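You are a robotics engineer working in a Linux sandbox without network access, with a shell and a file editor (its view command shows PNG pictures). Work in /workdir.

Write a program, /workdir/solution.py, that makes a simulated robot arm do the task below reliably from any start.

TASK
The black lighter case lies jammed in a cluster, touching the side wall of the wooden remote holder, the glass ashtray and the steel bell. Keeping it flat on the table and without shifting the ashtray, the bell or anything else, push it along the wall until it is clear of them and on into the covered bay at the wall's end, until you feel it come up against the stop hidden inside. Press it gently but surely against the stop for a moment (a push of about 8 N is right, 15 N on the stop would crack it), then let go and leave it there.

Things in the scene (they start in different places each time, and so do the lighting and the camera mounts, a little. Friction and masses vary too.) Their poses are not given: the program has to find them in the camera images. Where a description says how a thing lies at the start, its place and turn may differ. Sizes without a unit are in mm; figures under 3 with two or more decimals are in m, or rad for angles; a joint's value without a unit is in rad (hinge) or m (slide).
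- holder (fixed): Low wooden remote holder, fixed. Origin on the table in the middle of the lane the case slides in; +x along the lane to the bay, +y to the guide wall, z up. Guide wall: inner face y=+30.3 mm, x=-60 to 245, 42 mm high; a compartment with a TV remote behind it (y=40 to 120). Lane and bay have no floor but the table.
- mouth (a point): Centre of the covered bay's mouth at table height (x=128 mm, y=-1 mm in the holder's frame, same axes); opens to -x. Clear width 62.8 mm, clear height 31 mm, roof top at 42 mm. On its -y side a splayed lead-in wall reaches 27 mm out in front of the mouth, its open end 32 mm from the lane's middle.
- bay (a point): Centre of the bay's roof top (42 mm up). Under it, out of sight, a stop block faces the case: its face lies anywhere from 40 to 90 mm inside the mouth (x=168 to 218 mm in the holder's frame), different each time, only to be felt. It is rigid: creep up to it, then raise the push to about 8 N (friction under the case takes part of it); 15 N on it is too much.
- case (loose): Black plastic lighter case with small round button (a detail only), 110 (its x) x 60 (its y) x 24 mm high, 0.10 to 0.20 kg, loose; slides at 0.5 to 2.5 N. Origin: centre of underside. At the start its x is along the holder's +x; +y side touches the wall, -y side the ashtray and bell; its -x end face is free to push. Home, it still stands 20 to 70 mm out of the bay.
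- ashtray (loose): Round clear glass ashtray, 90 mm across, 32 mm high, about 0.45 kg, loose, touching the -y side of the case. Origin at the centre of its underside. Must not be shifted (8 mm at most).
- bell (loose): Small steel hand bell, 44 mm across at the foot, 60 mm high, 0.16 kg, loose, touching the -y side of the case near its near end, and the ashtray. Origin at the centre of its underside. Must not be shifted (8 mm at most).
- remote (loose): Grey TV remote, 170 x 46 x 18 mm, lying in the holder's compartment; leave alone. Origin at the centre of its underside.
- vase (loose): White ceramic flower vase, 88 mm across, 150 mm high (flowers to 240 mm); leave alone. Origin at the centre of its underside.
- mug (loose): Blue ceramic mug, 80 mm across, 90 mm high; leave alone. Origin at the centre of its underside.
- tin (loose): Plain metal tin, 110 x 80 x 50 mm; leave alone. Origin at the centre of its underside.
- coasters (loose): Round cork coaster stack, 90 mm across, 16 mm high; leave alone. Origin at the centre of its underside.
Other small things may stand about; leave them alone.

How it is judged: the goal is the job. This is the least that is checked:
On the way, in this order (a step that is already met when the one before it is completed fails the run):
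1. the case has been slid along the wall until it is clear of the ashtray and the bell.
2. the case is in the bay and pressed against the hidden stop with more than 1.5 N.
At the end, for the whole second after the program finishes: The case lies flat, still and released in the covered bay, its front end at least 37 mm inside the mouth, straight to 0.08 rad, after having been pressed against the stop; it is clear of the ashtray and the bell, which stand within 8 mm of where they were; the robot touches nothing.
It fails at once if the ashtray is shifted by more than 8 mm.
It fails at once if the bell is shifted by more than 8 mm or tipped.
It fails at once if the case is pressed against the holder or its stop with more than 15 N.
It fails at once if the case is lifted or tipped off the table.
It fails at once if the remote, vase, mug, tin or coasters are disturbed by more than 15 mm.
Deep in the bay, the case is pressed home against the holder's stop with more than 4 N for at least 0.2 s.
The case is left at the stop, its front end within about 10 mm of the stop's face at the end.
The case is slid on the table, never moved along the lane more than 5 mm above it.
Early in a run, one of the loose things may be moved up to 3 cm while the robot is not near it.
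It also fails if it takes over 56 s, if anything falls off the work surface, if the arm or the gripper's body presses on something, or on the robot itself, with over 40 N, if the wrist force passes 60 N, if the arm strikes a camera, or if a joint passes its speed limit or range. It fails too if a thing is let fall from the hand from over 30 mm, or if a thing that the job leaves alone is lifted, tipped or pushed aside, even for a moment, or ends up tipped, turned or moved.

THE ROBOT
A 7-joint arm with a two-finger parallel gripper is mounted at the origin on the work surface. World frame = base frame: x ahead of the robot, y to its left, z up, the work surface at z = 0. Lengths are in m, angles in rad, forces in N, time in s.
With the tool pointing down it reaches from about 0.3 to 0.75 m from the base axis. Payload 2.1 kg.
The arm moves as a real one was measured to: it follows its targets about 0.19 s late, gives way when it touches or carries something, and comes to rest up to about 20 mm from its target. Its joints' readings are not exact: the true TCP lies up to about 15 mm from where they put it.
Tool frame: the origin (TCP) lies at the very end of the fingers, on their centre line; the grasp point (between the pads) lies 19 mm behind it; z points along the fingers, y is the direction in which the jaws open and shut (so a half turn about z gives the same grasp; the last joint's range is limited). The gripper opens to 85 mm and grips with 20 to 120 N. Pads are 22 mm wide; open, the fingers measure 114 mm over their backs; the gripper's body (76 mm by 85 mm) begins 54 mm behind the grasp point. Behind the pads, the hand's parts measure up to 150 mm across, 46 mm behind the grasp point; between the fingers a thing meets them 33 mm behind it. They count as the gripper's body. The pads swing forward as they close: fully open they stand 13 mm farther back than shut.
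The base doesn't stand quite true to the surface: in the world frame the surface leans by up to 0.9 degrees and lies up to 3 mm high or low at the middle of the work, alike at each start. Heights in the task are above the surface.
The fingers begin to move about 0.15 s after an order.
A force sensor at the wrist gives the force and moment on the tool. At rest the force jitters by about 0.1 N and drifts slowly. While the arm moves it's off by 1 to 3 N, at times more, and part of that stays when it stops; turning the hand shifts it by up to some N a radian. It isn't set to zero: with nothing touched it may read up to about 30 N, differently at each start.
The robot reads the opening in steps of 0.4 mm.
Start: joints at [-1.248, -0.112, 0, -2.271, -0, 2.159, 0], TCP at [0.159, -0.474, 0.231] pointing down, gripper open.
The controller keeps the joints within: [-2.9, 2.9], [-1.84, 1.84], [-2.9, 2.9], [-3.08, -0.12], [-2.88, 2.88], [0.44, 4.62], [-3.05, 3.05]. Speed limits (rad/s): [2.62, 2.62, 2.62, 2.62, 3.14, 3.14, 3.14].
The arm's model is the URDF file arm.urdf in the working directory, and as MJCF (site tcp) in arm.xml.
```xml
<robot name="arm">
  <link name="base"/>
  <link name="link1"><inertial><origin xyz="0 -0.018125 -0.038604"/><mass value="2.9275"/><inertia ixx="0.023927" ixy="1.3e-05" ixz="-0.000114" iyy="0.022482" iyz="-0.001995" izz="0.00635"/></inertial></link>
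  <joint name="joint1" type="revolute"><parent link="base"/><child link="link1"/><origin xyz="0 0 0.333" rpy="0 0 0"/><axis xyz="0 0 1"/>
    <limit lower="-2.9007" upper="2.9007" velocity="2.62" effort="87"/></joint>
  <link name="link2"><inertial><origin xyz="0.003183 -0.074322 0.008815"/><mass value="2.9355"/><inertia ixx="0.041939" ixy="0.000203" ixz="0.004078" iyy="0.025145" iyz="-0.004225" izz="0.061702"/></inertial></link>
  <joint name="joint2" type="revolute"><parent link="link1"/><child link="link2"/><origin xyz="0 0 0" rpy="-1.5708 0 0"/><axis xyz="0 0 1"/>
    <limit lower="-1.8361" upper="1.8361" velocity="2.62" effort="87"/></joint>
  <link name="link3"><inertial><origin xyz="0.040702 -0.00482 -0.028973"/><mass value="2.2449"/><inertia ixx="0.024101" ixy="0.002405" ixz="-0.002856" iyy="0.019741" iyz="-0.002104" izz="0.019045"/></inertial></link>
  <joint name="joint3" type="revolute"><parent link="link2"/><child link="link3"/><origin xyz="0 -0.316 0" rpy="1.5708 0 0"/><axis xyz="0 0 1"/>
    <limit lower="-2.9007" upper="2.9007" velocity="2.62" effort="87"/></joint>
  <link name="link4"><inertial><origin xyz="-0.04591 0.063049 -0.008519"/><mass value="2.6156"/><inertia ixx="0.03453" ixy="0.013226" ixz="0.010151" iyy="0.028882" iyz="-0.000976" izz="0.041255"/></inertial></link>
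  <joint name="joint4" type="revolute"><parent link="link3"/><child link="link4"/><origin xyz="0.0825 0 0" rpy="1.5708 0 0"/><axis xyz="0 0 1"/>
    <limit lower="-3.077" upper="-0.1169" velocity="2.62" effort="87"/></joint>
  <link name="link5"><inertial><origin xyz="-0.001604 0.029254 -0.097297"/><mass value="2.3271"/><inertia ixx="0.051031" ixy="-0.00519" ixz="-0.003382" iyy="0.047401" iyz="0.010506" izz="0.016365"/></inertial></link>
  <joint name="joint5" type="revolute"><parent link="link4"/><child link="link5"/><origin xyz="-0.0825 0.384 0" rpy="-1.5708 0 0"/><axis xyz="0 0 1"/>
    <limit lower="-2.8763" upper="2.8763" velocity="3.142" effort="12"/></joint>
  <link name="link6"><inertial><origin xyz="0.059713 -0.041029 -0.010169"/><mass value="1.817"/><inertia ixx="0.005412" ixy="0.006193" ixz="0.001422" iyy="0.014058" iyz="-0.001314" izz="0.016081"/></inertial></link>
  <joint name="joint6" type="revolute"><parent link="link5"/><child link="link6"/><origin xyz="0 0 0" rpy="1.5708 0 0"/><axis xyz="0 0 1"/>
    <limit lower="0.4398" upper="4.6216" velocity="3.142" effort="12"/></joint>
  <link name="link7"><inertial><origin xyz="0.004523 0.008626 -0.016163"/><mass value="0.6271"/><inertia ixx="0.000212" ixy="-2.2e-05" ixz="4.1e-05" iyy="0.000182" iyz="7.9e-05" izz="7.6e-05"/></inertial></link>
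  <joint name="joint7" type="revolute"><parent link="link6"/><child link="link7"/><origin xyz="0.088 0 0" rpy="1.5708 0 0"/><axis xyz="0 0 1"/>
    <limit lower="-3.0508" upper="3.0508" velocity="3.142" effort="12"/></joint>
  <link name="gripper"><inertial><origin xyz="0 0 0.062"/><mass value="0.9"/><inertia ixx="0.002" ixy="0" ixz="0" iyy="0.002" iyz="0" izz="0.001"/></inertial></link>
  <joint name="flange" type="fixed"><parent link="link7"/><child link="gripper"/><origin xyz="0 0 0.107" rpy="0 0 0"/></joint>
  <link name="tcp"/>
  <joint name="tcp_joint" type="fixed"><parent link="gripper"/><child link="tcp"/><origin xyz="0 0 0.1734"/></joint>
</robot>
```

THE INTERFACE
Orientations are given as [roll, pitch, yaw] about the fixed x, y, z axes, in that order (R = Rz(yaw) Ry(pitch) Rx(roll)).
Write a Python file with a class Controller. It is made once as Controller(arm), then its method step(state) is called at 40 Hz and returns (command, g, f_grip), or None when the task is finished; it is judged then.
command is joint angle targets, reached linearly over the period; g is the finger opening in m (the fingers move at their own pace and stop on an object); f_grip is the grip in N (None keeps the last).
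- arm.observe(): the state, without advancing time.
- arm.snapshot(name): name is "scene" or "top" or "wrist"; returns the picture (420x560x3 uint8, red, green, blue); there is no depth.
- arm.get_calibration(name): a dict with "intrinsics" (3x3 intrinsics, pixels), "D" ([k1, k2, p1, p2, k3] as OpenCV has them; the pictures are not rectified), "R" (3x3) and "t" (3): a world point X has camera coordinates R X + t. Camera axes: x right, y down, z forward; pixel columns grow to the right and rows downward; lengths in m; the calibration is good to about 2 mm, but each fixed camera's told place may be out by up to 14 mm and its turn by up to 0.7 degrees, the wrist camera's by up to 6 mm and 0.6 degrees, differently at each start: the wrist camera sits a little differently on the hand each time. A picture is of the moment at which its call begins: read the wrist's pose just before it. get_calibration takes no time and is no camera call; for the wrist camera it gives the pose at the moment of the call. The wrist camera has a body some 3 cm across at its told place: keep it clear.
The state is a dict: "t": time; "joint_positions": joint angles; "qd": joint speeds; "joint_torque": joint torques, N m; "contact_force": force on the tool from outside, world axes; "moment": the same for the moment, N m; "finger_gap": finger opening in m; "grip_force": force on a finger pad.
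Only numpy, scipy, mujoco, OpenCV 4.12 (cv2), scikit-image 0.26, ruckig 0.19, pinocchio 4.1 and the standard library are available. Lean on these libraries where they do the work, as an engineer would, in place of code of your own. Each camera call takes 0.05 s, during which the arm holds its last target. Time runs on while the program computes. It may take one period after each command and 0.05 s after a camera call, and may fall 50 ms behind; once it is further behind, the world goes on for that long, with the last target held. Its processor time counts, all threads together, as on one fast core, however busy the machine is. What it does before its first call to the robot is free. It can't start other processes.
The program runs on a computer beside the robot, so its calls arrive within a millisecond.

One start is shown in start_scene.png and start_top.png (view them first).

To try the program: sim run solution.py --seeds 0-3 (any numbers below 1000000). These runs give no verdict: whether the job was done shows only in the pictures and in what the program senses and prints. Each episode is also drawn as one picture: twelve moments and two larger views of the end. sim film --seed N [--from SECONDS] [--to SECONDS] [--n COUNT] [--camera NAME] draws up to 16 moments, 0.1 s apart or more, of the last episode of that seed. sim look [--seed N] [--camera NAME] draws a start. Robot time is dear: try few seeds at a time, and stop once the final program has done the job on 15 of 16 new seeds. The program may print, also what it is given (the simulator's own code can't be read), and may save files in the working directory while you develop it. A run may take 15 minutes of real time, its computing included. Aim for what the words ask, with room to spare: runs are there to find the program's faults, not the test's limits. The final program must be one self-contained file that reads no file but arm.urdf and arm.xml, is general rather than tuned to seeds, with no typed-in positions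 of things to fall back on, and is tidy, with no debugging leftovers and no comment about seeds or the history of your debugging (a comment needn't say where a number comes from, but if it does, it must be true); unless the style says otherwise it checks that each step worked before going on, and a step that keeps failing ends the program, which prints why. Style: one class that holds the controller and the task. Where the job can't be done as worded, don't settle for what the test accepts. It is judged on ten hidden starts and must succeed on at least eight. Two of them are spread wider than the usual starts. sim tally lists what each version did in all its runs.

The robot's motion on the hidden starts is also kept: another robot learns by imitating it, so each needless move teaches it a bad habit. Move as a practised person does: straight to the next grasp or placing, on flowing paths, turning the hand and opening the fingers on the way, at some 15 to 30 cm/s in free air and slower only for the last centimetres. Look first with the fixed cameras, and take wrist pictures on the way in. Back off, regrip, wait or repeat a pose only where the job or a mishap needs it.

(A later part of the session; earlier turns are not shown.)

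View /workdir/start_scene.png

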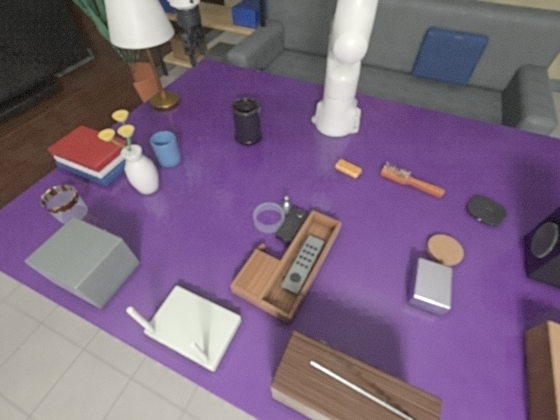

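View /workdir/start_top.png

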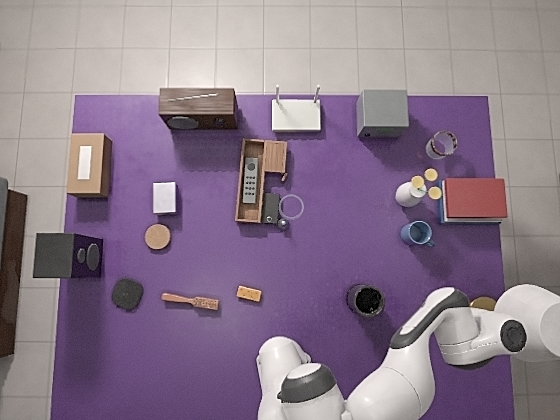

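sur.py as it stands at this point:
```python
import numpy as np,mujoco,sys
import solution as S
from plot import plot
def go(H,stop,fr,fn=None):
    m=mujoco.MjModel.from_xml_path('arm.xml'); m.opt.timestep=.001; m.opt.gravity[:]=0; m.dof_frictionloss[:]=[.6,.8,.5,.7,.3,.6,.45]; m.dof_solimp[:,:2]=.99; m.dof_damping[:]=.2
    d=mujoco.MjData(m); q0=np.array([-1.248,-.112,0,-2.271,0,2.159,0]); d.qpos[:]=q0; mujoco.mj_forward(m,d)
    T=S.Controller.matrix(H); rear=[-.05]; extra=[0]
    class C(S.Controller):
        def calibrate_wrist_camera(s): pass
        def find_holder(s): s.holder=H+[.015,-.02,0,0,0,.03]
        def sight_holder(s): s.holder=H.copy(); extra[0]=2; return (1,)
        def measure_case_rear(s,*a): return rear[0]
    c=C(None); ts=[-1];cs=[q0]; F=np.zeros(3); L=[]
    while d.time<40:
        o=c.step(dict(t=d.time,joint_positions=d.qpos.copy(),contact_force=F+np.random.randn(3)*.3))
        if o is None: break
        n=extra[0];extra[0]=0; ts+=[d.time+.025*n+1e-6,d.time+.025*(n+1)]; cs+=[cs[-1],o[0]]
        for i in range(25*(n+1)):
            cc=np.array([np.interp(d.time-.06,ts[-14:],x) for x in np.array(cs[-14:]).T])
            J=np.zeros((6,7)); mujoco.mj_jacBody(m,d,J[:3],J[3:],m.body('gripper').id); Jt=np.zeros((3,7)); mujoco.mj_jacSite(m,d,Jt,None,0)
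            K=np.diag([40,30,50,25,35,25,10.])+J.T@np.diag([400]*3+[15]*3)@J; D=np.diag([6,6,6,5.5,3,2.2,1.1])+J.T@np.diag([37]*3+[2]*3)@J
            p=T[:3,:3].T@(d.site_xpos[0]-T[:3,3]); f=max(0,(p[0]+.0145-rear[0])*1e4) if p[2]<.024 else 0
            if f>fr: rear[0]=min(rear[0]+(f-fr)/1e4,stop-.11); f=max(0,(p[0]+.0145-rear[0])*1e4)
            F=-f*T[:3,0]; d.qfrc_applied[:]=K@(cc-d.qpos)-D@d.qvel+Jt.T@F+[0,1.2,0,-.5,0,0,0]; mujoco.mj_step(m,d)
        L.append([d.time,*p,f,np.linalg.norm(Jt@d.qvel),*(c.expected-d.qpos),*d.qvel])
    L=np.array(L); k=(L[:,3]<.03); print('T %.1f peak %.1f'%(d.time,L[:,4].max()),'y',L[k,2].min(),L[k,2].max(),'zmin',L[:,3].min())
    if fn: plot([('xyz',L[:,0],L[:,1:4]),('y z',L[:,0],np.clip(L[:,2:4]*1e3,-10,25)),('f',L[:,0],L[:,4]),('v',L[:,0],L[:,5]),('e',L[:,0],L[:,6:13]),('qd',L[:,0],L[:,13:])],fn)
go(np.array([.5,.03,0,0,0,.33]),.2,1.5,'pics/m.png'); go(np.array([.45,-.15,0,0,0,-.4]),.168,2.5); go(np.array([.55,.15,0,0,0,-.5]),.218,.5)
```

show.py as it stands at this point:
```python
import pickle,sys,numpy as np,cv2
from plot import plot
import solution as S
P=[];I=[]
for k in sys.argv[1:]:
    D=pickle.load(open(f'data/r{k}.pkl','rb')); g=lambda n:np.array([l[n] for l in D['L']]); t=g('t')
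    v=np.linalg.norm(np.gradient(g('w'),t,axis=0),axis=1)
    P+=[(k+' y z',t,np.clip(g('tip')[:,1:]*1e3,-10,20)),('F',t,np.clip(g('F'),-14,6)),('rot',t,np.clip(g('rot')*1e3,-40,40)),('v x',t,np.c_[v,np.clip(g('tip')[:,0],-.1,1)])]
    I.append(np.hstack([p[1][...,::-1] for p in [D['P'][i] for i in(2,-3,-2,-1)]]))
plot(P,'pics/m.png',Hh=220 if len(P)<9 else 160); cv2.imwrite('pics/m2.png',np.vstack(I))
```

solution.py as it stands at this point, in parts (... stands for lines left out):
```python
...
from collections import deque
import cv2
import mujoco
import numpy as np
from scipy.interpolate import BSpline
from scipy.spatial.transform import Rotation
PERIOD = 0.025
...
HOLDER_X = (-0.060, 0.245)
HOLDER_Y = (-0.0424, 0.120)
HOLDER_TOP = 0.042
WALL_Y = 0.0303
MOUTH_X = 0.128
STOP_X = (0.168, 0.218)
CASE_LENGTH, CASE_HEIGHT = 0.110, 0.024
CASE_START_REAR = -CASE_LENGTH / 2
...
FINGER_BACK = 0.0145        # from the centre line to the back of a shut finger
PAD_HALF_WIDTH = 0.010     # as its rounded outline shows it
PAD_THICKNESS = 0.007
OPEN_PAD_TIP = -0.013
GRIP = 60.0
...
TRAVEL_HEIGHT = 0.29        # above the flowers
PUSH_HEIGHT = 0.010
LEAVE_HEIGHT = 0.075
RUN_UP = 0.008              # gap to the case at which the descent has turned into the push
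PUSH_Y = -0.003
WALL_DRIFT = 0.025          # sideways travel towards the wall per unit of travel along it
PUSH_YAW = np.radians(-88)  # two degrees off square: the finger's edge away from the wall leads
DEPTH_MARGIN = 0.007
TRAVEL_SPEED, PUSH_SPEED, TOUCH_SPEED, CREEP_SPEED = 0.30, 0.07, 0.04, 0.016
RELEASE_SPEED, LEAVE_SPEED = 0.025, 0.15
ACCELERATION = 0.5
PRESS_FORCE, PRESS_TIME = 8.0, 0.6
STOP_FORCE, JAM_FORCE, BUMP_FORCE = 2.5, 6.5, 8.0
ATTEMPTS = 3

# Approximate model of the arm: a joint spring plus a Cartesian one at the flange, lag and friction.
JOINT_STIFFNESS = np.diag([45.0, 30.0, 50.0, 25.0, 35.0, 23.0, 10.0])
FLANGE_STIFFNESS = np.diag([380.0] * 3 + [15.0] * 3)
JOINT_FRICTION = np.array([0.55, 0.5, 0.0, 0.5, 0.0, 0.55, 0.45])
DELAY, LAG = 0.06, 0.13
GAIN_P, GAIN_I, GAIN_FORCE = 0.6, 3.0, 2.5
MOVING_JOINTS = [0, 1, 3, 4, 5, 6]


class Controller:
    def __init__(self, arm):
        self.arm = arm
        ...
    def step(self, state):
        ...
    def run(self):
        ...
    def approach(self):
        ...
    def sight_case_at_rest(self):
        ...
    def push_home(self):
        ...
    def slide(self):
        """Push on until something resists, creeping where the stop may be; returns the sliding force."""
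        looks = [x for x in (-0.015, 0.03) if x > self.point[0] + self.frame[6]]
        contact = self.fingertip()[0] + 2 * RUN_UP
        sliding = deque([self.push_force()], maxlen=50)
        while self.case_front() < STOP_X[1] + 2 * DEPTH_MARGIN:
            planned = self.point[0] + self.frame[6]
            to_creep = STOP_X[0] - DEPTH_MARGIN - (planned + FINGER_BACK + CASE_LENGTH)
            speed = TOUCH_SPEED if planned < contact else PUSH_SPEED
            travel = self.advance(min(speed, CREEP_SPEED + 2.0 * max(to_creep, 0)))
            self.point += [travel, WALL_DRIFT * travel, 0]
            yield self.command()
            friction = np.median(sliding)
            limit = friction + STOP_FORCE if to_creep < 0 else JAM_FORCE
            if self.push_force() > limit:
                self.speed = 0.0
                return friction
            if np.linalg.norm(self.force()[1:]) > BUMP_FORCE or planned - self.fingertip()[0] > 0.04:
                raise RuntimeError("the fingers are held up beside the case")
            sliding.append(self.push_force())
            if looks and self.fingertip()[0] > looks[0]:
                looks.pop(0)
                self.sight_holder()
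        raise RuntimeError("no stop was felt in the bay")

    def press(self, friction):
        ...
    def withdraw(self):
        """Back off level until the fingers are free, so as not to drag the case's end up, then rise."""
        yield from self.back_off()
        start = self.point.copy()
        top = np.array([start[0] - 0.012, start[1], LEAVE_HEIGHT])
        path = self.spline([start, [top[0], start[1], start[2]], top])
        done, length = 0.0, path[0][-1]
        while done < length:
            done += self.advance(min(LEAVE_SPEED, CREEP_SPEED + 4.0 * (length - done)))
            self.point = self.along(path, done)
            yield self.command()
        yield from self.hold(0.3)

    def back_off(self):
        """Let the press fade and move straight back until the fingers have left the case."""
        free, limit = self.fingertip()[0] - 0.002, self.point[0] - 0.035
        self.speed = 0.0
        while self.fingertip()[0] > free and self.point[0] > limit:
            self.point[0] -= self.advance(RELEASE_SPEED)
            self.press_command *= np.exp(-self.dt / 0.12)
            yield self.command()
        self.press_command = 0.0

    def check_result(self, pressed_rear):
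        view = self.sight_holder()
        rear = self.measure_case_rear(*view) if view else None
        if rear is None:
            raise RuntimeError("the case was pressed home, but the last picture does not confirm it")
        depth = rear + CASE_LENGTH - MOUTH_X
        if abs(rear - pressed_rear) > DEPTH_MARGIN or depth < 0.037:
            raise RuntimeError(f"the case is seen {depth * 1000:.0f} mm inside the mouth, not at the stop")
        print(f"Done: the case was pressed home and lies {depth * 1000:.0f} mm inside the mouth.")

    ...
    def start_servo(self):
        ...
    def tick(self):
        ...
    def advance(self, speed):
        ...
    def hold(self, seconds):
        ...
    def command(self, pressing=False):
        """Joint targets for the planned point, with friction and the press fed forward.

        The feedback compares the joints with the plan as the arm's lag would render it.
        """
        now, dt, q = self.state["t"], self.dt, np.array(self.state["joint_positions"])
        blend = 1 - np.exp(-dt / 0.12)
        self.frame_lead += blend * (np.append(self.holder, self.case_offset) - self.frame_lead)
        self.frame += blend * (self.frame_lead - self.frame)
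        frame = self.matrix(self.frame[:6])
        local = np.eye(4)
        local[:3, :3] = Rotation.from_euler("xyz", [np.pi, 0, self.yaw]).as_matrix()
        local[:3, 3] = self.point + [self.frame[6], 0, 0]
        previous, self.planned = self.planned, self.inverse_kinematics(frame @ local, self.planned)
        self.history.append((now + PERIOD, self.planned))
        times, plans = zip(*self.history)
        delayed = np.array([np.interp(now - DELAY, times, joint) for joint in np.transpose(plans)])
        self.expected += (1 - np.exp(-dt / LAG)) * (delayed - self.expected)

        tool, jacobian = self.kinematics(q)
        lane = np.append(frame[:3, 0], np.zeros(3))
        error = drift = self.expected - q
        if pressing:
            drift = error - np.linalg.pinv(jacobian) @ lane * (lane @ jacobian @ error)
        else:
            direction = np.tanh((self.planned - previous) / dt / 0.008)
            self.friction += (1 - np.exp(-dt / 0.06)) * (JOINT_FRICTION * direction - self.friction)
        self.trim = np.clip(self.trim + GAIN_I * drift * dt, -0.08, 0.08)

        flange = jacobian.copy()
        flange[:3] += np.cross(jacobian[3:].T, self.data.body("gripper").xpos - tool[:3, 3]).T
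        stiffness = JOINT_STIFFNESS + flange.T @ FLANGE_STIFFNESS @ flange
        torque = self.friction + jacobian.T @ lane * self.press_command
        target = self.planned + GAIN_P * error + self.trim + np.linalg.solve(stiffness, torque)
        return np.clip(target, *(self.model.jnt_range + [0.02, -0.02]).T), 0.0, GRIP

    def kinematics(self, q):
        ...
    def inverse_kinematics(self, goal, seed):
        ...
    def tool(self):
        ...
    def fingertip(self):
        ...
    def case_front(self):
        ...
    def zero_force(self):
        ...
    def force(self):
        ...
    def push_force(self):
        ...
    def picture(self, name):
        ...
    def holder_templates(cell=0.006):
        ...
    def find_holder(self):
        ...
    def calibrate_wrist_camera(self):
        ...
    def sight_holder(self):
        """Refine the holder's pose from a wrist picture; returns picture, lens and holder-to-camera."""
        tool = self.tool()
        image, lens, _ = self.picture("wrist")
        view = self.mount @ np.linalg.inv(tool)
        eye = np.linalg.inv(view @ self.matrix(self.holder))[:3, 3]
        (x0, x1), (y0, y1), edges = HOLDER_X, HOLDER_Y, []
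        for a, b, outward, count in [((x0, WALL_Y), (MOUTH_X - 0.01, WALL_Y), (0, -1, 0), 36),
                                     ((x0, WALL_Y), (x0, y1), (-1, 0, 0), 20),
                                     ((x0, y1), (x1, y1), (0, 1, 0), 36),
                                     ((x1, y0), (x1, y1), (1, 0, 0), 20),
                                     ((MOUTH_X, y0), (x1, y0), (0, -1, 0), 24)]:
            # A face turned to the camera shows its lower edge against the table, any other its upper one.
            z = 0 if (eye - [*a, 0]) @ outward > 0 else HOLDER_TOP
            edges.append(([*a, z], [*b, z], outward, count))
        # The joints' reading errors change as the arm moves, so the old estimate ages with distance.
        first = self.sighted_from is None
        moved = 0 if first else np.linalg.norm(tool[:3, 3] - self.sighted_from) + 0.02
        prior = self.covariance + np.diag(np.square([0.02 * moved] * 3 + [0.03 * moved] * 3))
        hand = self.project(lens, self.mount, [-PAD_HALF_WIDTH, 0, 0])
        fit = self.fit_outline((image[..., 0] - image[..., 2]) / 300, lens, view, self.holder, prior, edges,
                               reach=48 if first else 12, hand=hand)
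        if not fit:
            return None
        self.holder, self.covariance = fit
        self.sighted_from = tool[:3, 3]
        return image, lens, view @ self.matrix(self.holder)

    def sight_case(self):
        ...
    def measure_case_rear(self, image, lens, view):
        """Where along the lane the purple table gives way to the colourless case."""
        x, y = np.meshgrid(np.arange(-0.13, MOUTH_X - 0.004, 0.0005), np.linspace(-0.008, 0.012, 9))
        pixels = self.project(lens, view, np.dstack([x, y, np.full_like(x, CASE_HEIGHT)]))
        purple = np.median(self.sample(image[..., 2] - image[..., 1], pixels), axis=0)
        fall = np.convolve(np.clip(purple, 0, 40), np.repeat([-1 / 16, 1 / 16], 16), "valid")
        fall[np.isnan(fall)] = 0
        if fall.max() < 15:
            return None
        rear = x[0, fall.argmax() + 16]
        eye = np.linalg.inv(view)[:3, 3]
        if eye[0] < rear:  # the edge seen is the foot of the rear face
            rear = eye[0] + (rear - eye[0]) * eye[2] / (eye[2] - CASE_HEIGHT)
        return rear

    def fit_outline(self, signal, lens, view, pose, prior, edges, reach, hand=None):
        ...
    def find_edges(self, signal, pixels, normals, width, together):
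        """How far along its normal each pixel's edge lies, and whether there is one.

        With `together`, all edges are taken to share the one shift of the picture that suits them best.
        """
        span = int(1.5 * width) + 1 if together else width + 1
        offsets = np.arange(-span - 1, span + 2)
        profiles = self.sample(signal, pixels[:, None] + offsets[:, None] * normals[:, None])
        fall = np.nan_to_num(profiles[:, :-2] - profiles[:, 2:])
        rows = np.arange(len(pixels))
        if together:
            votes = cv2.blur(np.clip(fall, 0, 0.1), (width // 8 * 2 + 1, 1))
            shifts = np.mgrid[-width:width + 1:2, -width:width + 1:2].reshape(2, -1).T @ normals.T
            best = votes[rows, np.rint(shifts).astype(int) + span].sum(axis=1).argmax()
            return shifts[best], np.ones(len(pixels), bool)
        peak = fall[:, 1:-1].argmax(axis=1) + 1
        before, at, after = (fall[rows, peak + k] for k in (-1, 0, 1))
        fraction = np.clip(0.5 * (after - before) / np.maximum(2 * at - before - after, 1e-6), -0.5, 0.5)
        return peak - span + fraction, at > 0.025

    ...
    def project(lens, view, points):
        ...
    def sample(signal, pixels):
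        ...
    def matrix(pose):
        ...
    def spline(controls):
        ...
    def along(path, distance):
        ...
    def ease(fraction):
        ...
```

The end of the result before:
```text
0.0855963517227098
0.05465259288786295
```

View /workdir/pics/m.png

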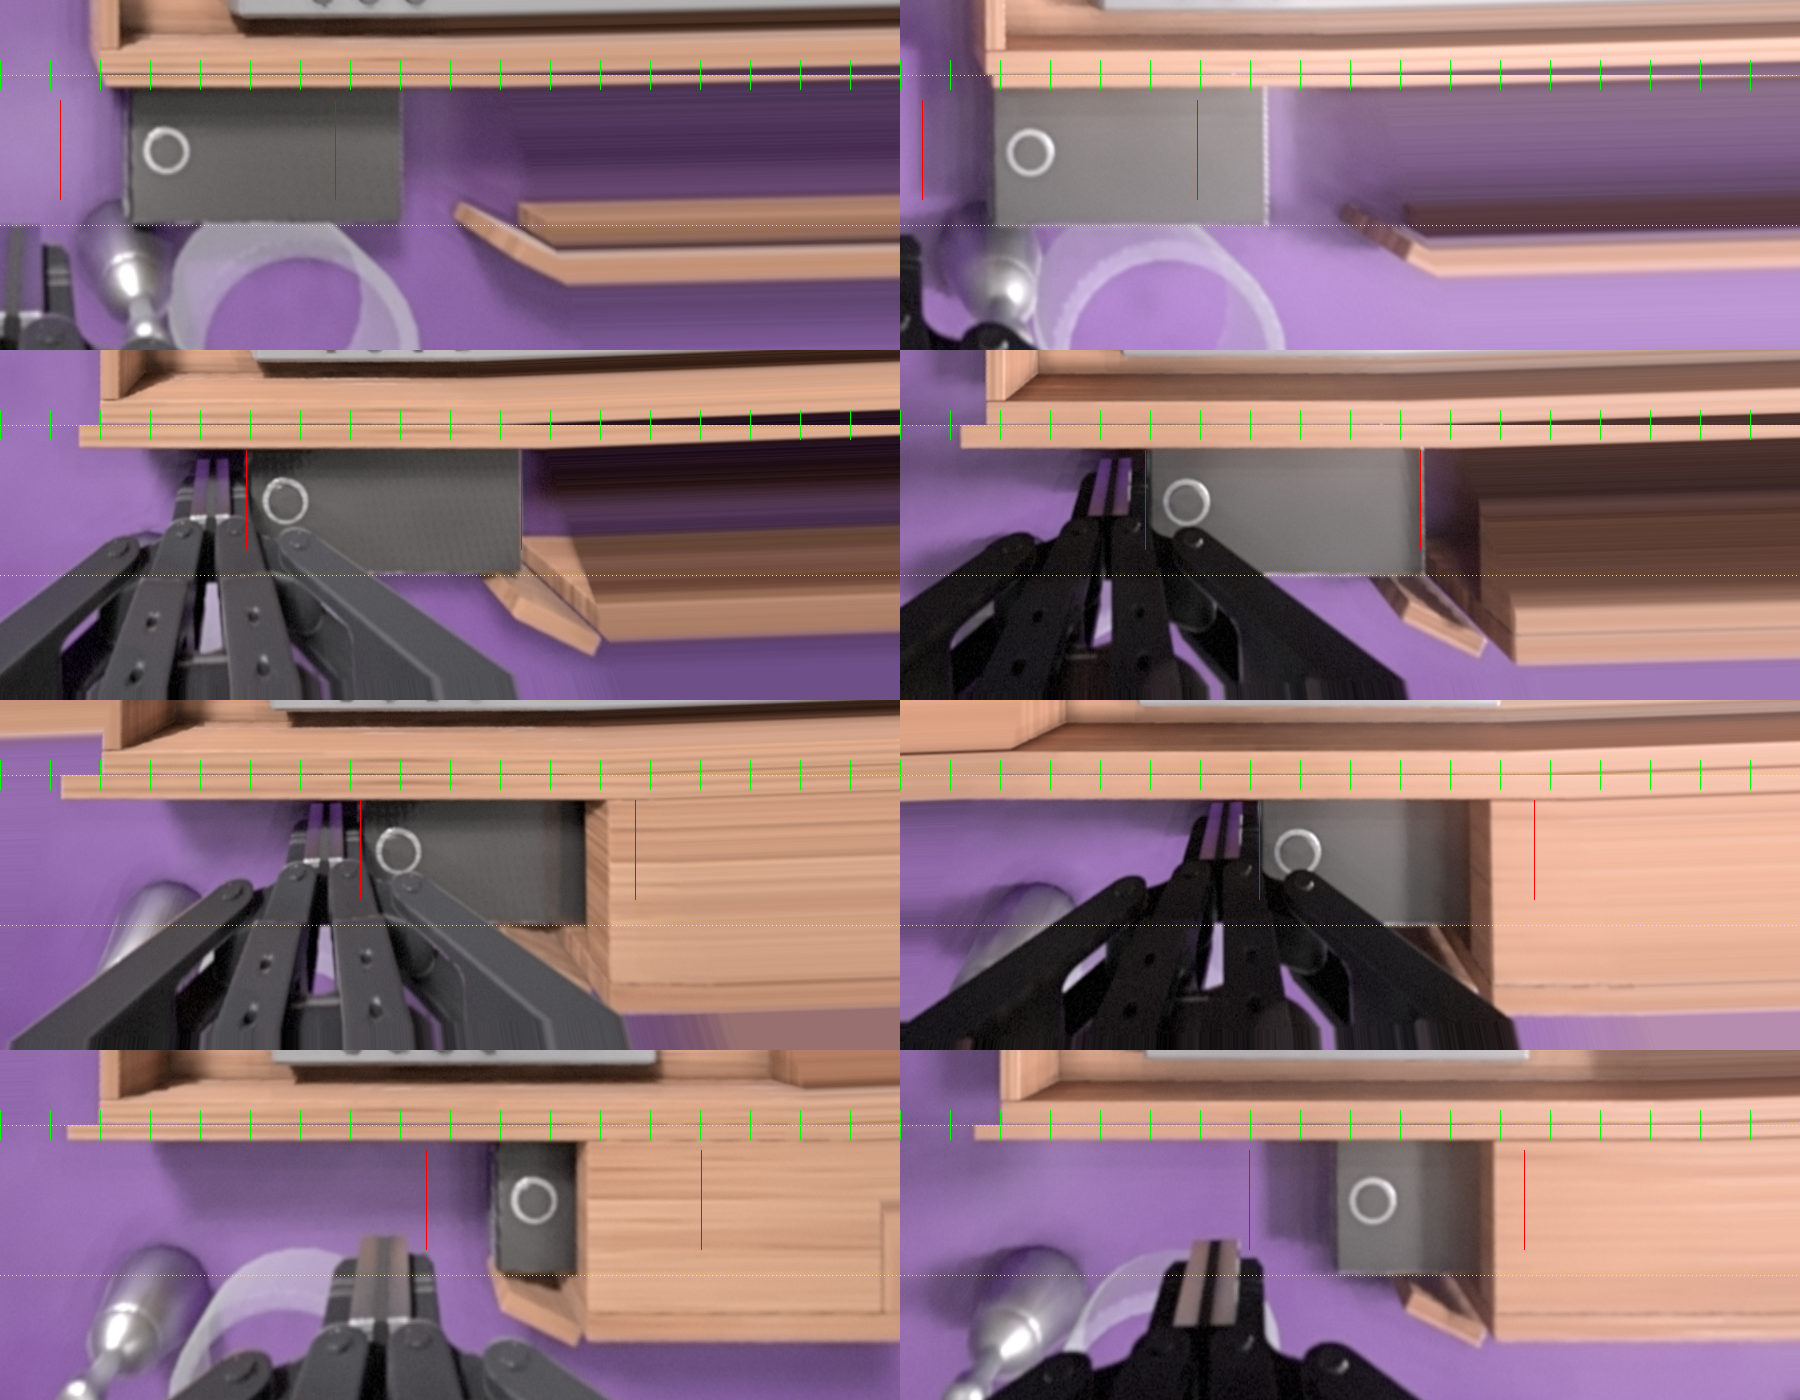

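```bash
cd /workdir; python - <<'E'
s=open('solution.py').read()
def rep(a,b):
    global s
    assert s.count(a)==1,a
    s=s.replace(a,b)
rep('''        rear = x[0, fall.argmax() + 16]
        eye = np.linalg.inv(view)[:3, 3]
        if eye[0] < rear:  # the edge seen is the foot of the rear face
            rear = eye[0] + (rear - eye[0]) * eye[2] / (eye[2] - CASE_HEIGHT)
        return rear
''','''        return x[0, fall.argmax() + 16]
''')
rep('''        fall[np.isnan(fall)] = 0
''','')
rep("np.nan_to_num(profiles[:, :-2] - profiles[:, 2:])","profiles[:, :-2] - profiles[:, 2:]")
rep('''        hand = self.project(''','''        # From behind, the holder's shaded end face may pass for table: leave the place along the lane loose.
        lane = self.matrix(self.holder)[:3, 0]
        prior[:3, :3] += 0.005 ** 2 * np.outer(lane, lane)
        hand = self.project(''')
rep("reach=48 if first else 12","reach=48 if first else 28")
rep('''                self.sight_holder()
        raise''','''                before = self.holder.copy()
                self.sight_holder()
                # A correction along the lane renames where the fingers are; it must not jerk the push.
                self.case_offset += (before - self.holder)[:3] @ self.matrix(self.holder)[:3, 0]
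        raise''')
rep('''        free, limit = self.fingertip()[0] - 0.002, self.point[0] - 0.035
        self.speed = 0.0
        while self.fingertip()[0] > free and self.point[0] > limit:
            self.point[0] -= self.advance(RELEASE_SPEED)
            self.press_command *= np.exp(-self.dt / 0.12)
            yield self.command()
''','''        free, limit = self.fingertip()[0] - 0.0015, self.point[0] - 0.035
        self.speed = 0.0
        while self.fingertip()[0] > free and self.point[0] > limit:
            self.point[0] -= self.advance(RELEASE_SPEED)
            self.press_command *= np.exp(-self.dt / 0.12)
            self.friction *= np.exp(-self.dt / 0.4)
            yield self.command(pressing=True)
''')
rep("0.6, 3.0, 2.5","0.6, 3.0, 3.5")
rep("start[0] - 0.012, start[1], LEAVE","start[0] - 0.008, start[1], LEAVE")
rep("[top[0], start[1], start[2]], top]","[top[0], start[1], start[2] + 0.008], top]")
open('solution.py','w').write(s)
E
sed -i 's/if fn: plot(/if fn: L=L[L[:,0]>8]; plot(/; s/contact_force=F+np.random.randn(3)\*.3/&/' sur.py; python sur.py
```

View /workdir/pics/m.png

```text
Done: the case was pressed home and lies 72 mm inside the mouth.
T 11.5 peak 8.2 y -0.004029020248244515 0.001519795627960724 zmin 0.008008059987370308
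Done: the case was pressed home and lies 40 mm inside the mouth.
T 9.3 peak 9.1 y -0.004048703291626815 0.0003795437342950132 zmin 0.007912090707436592
Done: the case was pressed home and lies 90 mm inside the mouth.
T 13.2 peak 8.4 y -0.005404084871329275 0.004409973341747423 zmin 0.008565030216094475
```

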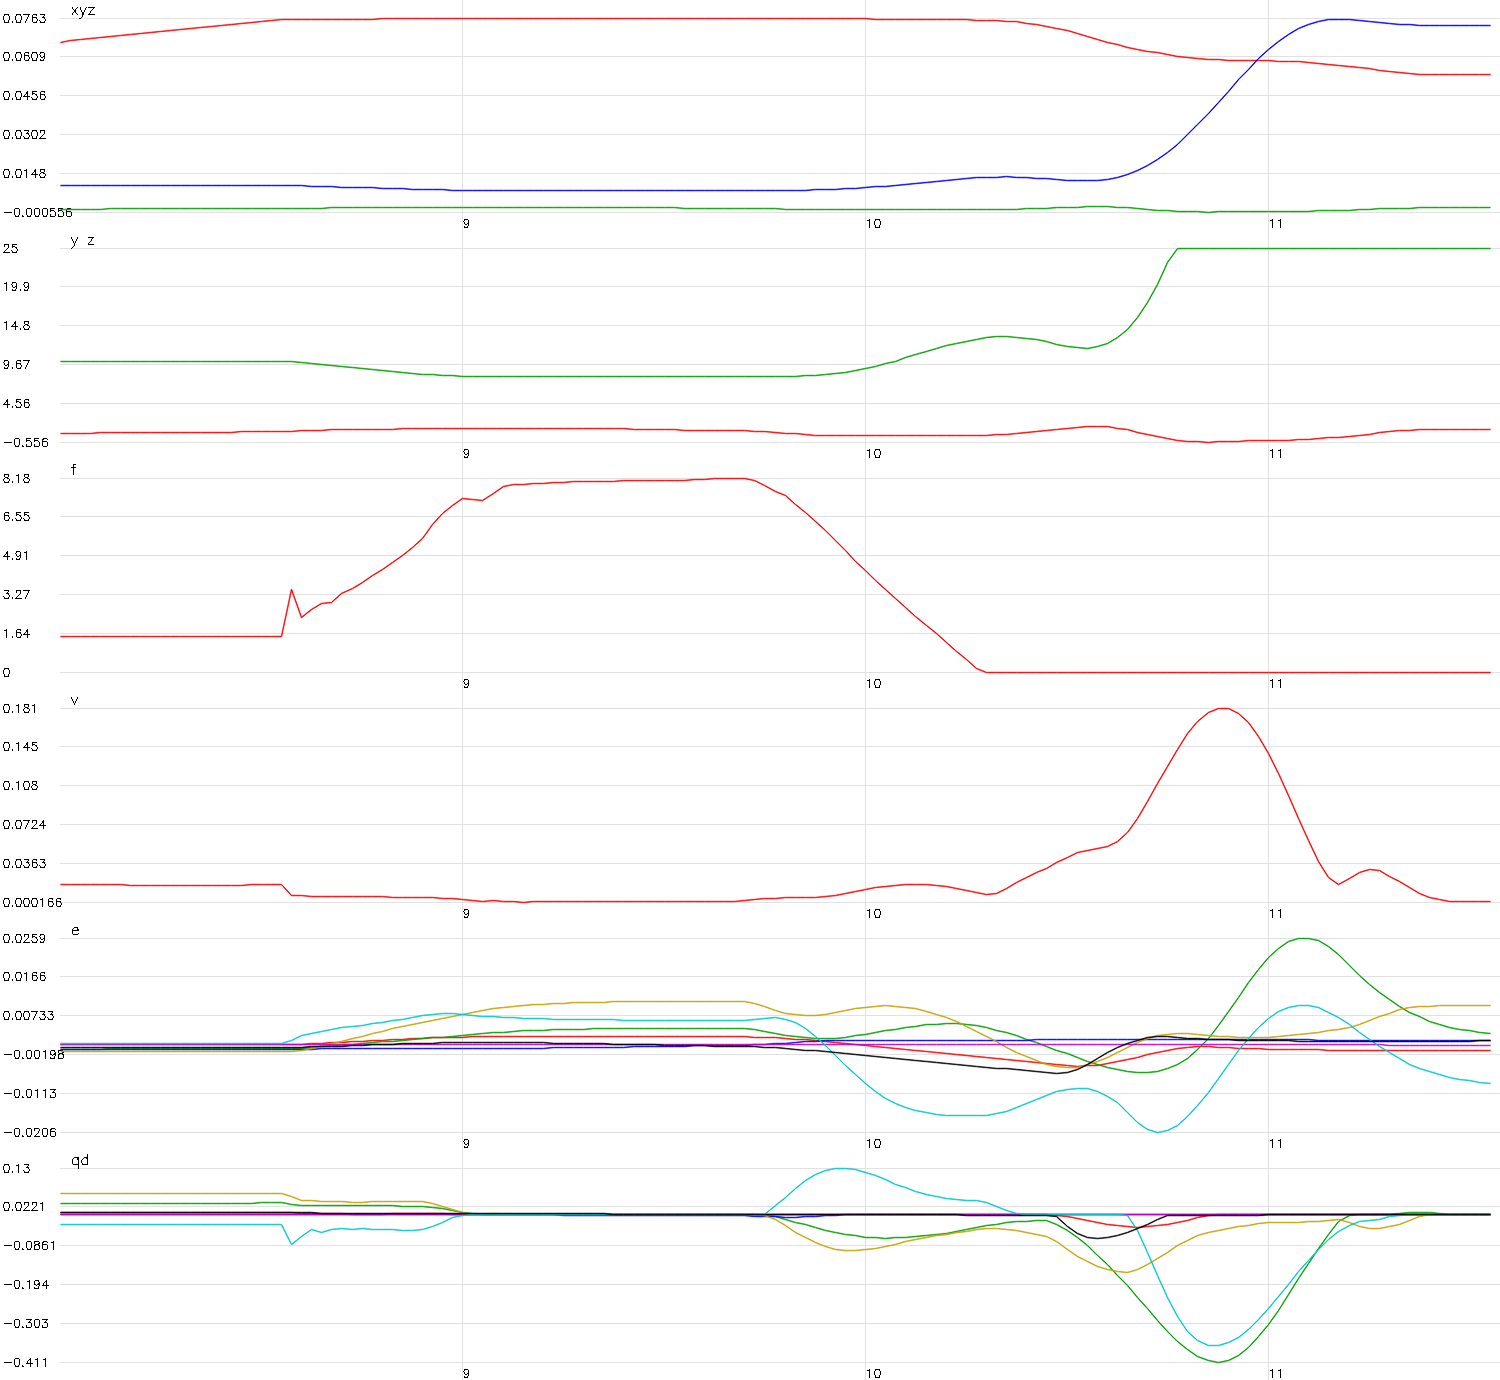

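```bash
cd /workdir; python - <<'E'
s=open('solution.py').read()
def rep(a,b):
    global s
    assert s.count(a)==1,a
    s=s.replace(a,b)
rep('''            self.friction *= np.exp(-self.dt / 0.4)
''','')
rep('''        else:
            direction = np.tanh((self.planned - previous) / dt / 0.008)
            self.friction += (1 - np.exp(-dt / 0.06)) * (JOINT_FRICTION * direction - self.friction)
''','''        if self.speed > 0:
            # Against the stop the friction term turns over slowly: a quick change would jab the case.
            direction = np.tanh((self.planned - previous) / dt / 0.008)
            blend = 1 - np.exp(-dt / (0.4 if pressing else 0.06))
            self.friction += blend * (JOINT_FRICTION * direction - self.friction)
''')
open('solution.py','w').write(s)
E
python sur.py; cat solution.py wrap.txt > dev.py; sed -i 's/^import pickle$/import pickle; np.set_printoptions(suppress=True)/' wrap.txt dev.py; sim run dev.py --seeds 1-3 | tee out.txt; python show.py $(grep -oP 'log \K\d+' out.txt)
```

View /workdir/pics/m.png

```text
Done: the case was pressed home and lies 72 mm inside the mouth.
T 11.5 peak 8.4 y -0.004029020248244515 0.0012808663145110989 zmin 0.008011814790295252
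Done: the case was pressed home and lies 40 mm inside the mouth.
T 9.2 peak 9.0 y -0.004048703291626815 0.0003795437342950132 zmin 0.00790761755267888
Done: the case was pressed home and lies 90 mm inside the mouth.
T 13.2 peak 8.4 y -0.005404084871329275 0.003353908390998155 zmin 0.00845507849181029
seed 1: ran (12.12 s)
  peaks (forces smoothed over 0.04 s; joint_speed as a share of its limit): {'wrist_N': 10.35, 'joint_speed': 0.34}
  printed:
      t 2.50 tip [-109.5  -10.1  234.9] holder [505.   29.8   2.7  -3.  -13.1 324.6] rear -0.061999999999999944
      t 2.77 tip [-109.6   12.6  145.3] holder [506.3  33.    1.5  -6.7 -18.3 326.6] rear -0.06299999999999994
      t 3.10 tip [-107.6   -3.2   82.2] holder [507.1  35.    0.3  -9.1 -20.6 328.6] rear -0.06399999999999995
      t 5.47 tip [-14.   -1.2   9.9] holder [501.7  32.7   1.5 -12.4 -18.4 329.1] rear -0.02399999999999991
      t 6.10 tip [30.5  0.3  9.2] holder [501.9  31.9   2.  -12.2 -18.7 328.9] rear 0.014500000000000124
      t 10.72 tip [37.4  2.  74.9] holder [502.5  29.1   0.7 -18.7 -26.7 330. ] rear 0.07350000000000018
    Done: the case was pressed home and lies 56 mm inside the mouth.
      log 142670
seed 2: ran (13.22 s)
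  peaks (forces smoothed over 0.04 s; joint_speed as a share of its limit): {'wrist_N': 10.27, 'joint_speed': 0.4}
  printed:
      t 2.65 tip [-105.6  -14.1  235.7] holder [ 534.1   17.8    6.1  -11.2  -17.8 -280.7] rear -0.053499999999999936
      t 2.92 tip [-98.   -1.3 147. ] holder [ 533.    19.8    4.1  -16.4  -23.2 -278.7] rear -0.052999999999999936
      t 3.25 tip [-95.9  -4.4  84.3] holder [ 531.1   22.     3.4  -16.7  -24.9 -277.6] rear -0.052499999999999936
      t 5.47 tip [-14.9  -3.3  10.4] holder [ 530.5   22.2    3.    -8.2  -31.5 -276.5] rear -0.029999999999999916
      t 6.25 tip [30.4 -0.7  9.1] holder [ 531.7   21.2    3.1   -7.4  -33.  -277.1] rear 0.013500000000000123
      t 11.82 tip [50.2  0.1 74.7] holder [ 530.6   18.4    1.3  -14.8  -37.5 -276.2] rear 0.08650000000000019
    Done: the case was pressed home and lies 69 mm inside the mouth.
      log 195754
seed 3: ran (11.17 s)
  peaks (forces smoothed over 0.04 s; joint_speed as a share of its limit): {'wrist_N': 9.85, 'joint_speed': 0.35}
  printed:
      t 2.25 tip [-108.6   -8.5  233.2] holder [475.7 -48.6   1.4  -7.4 -13.1  66.7] rear -0.06399999999999995
      t 2.52 tip [-108.5  -14.7  144.2] holder [477.8 -45.4   0.4 -11.7 -15.5  69.3] rear -0.06499999999999995
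      t 2.83 tip [-109.    -5.4   84.3] holder [480.4 -43.2   0.4 -13.6 -14.8  70.5] rear -0.06699999999999995
      t 5.28 tip [-14.2  -1.8   9.9] holder [473.5 -43.8   1.4 -12.6 -15.2  70.8] rear -0.02349999999999991
      t 5.88 tip [30.  -0.8  9.2] holder [473.6 -44.6   1.8 -12.1 -16.2  70.3] rear 0.014500000000000124
      t 9.78 tip [27.3  1.3 75.1] holder [473.6 -47.    0.8 -18.7 -22.3  71.6] rear 0.061500000000000166
    Done: the case was pressed home and lies 44 mm inside the mouth.
      log 190239
seed 1 drawn, picture: /workdir/pics/film_16_1.png
seed 2 drawn, picture: /workdir/pics/film_16_2.png
seed 3 drawn, picture: /workdir/pics/film_16_3.png
3 run
```

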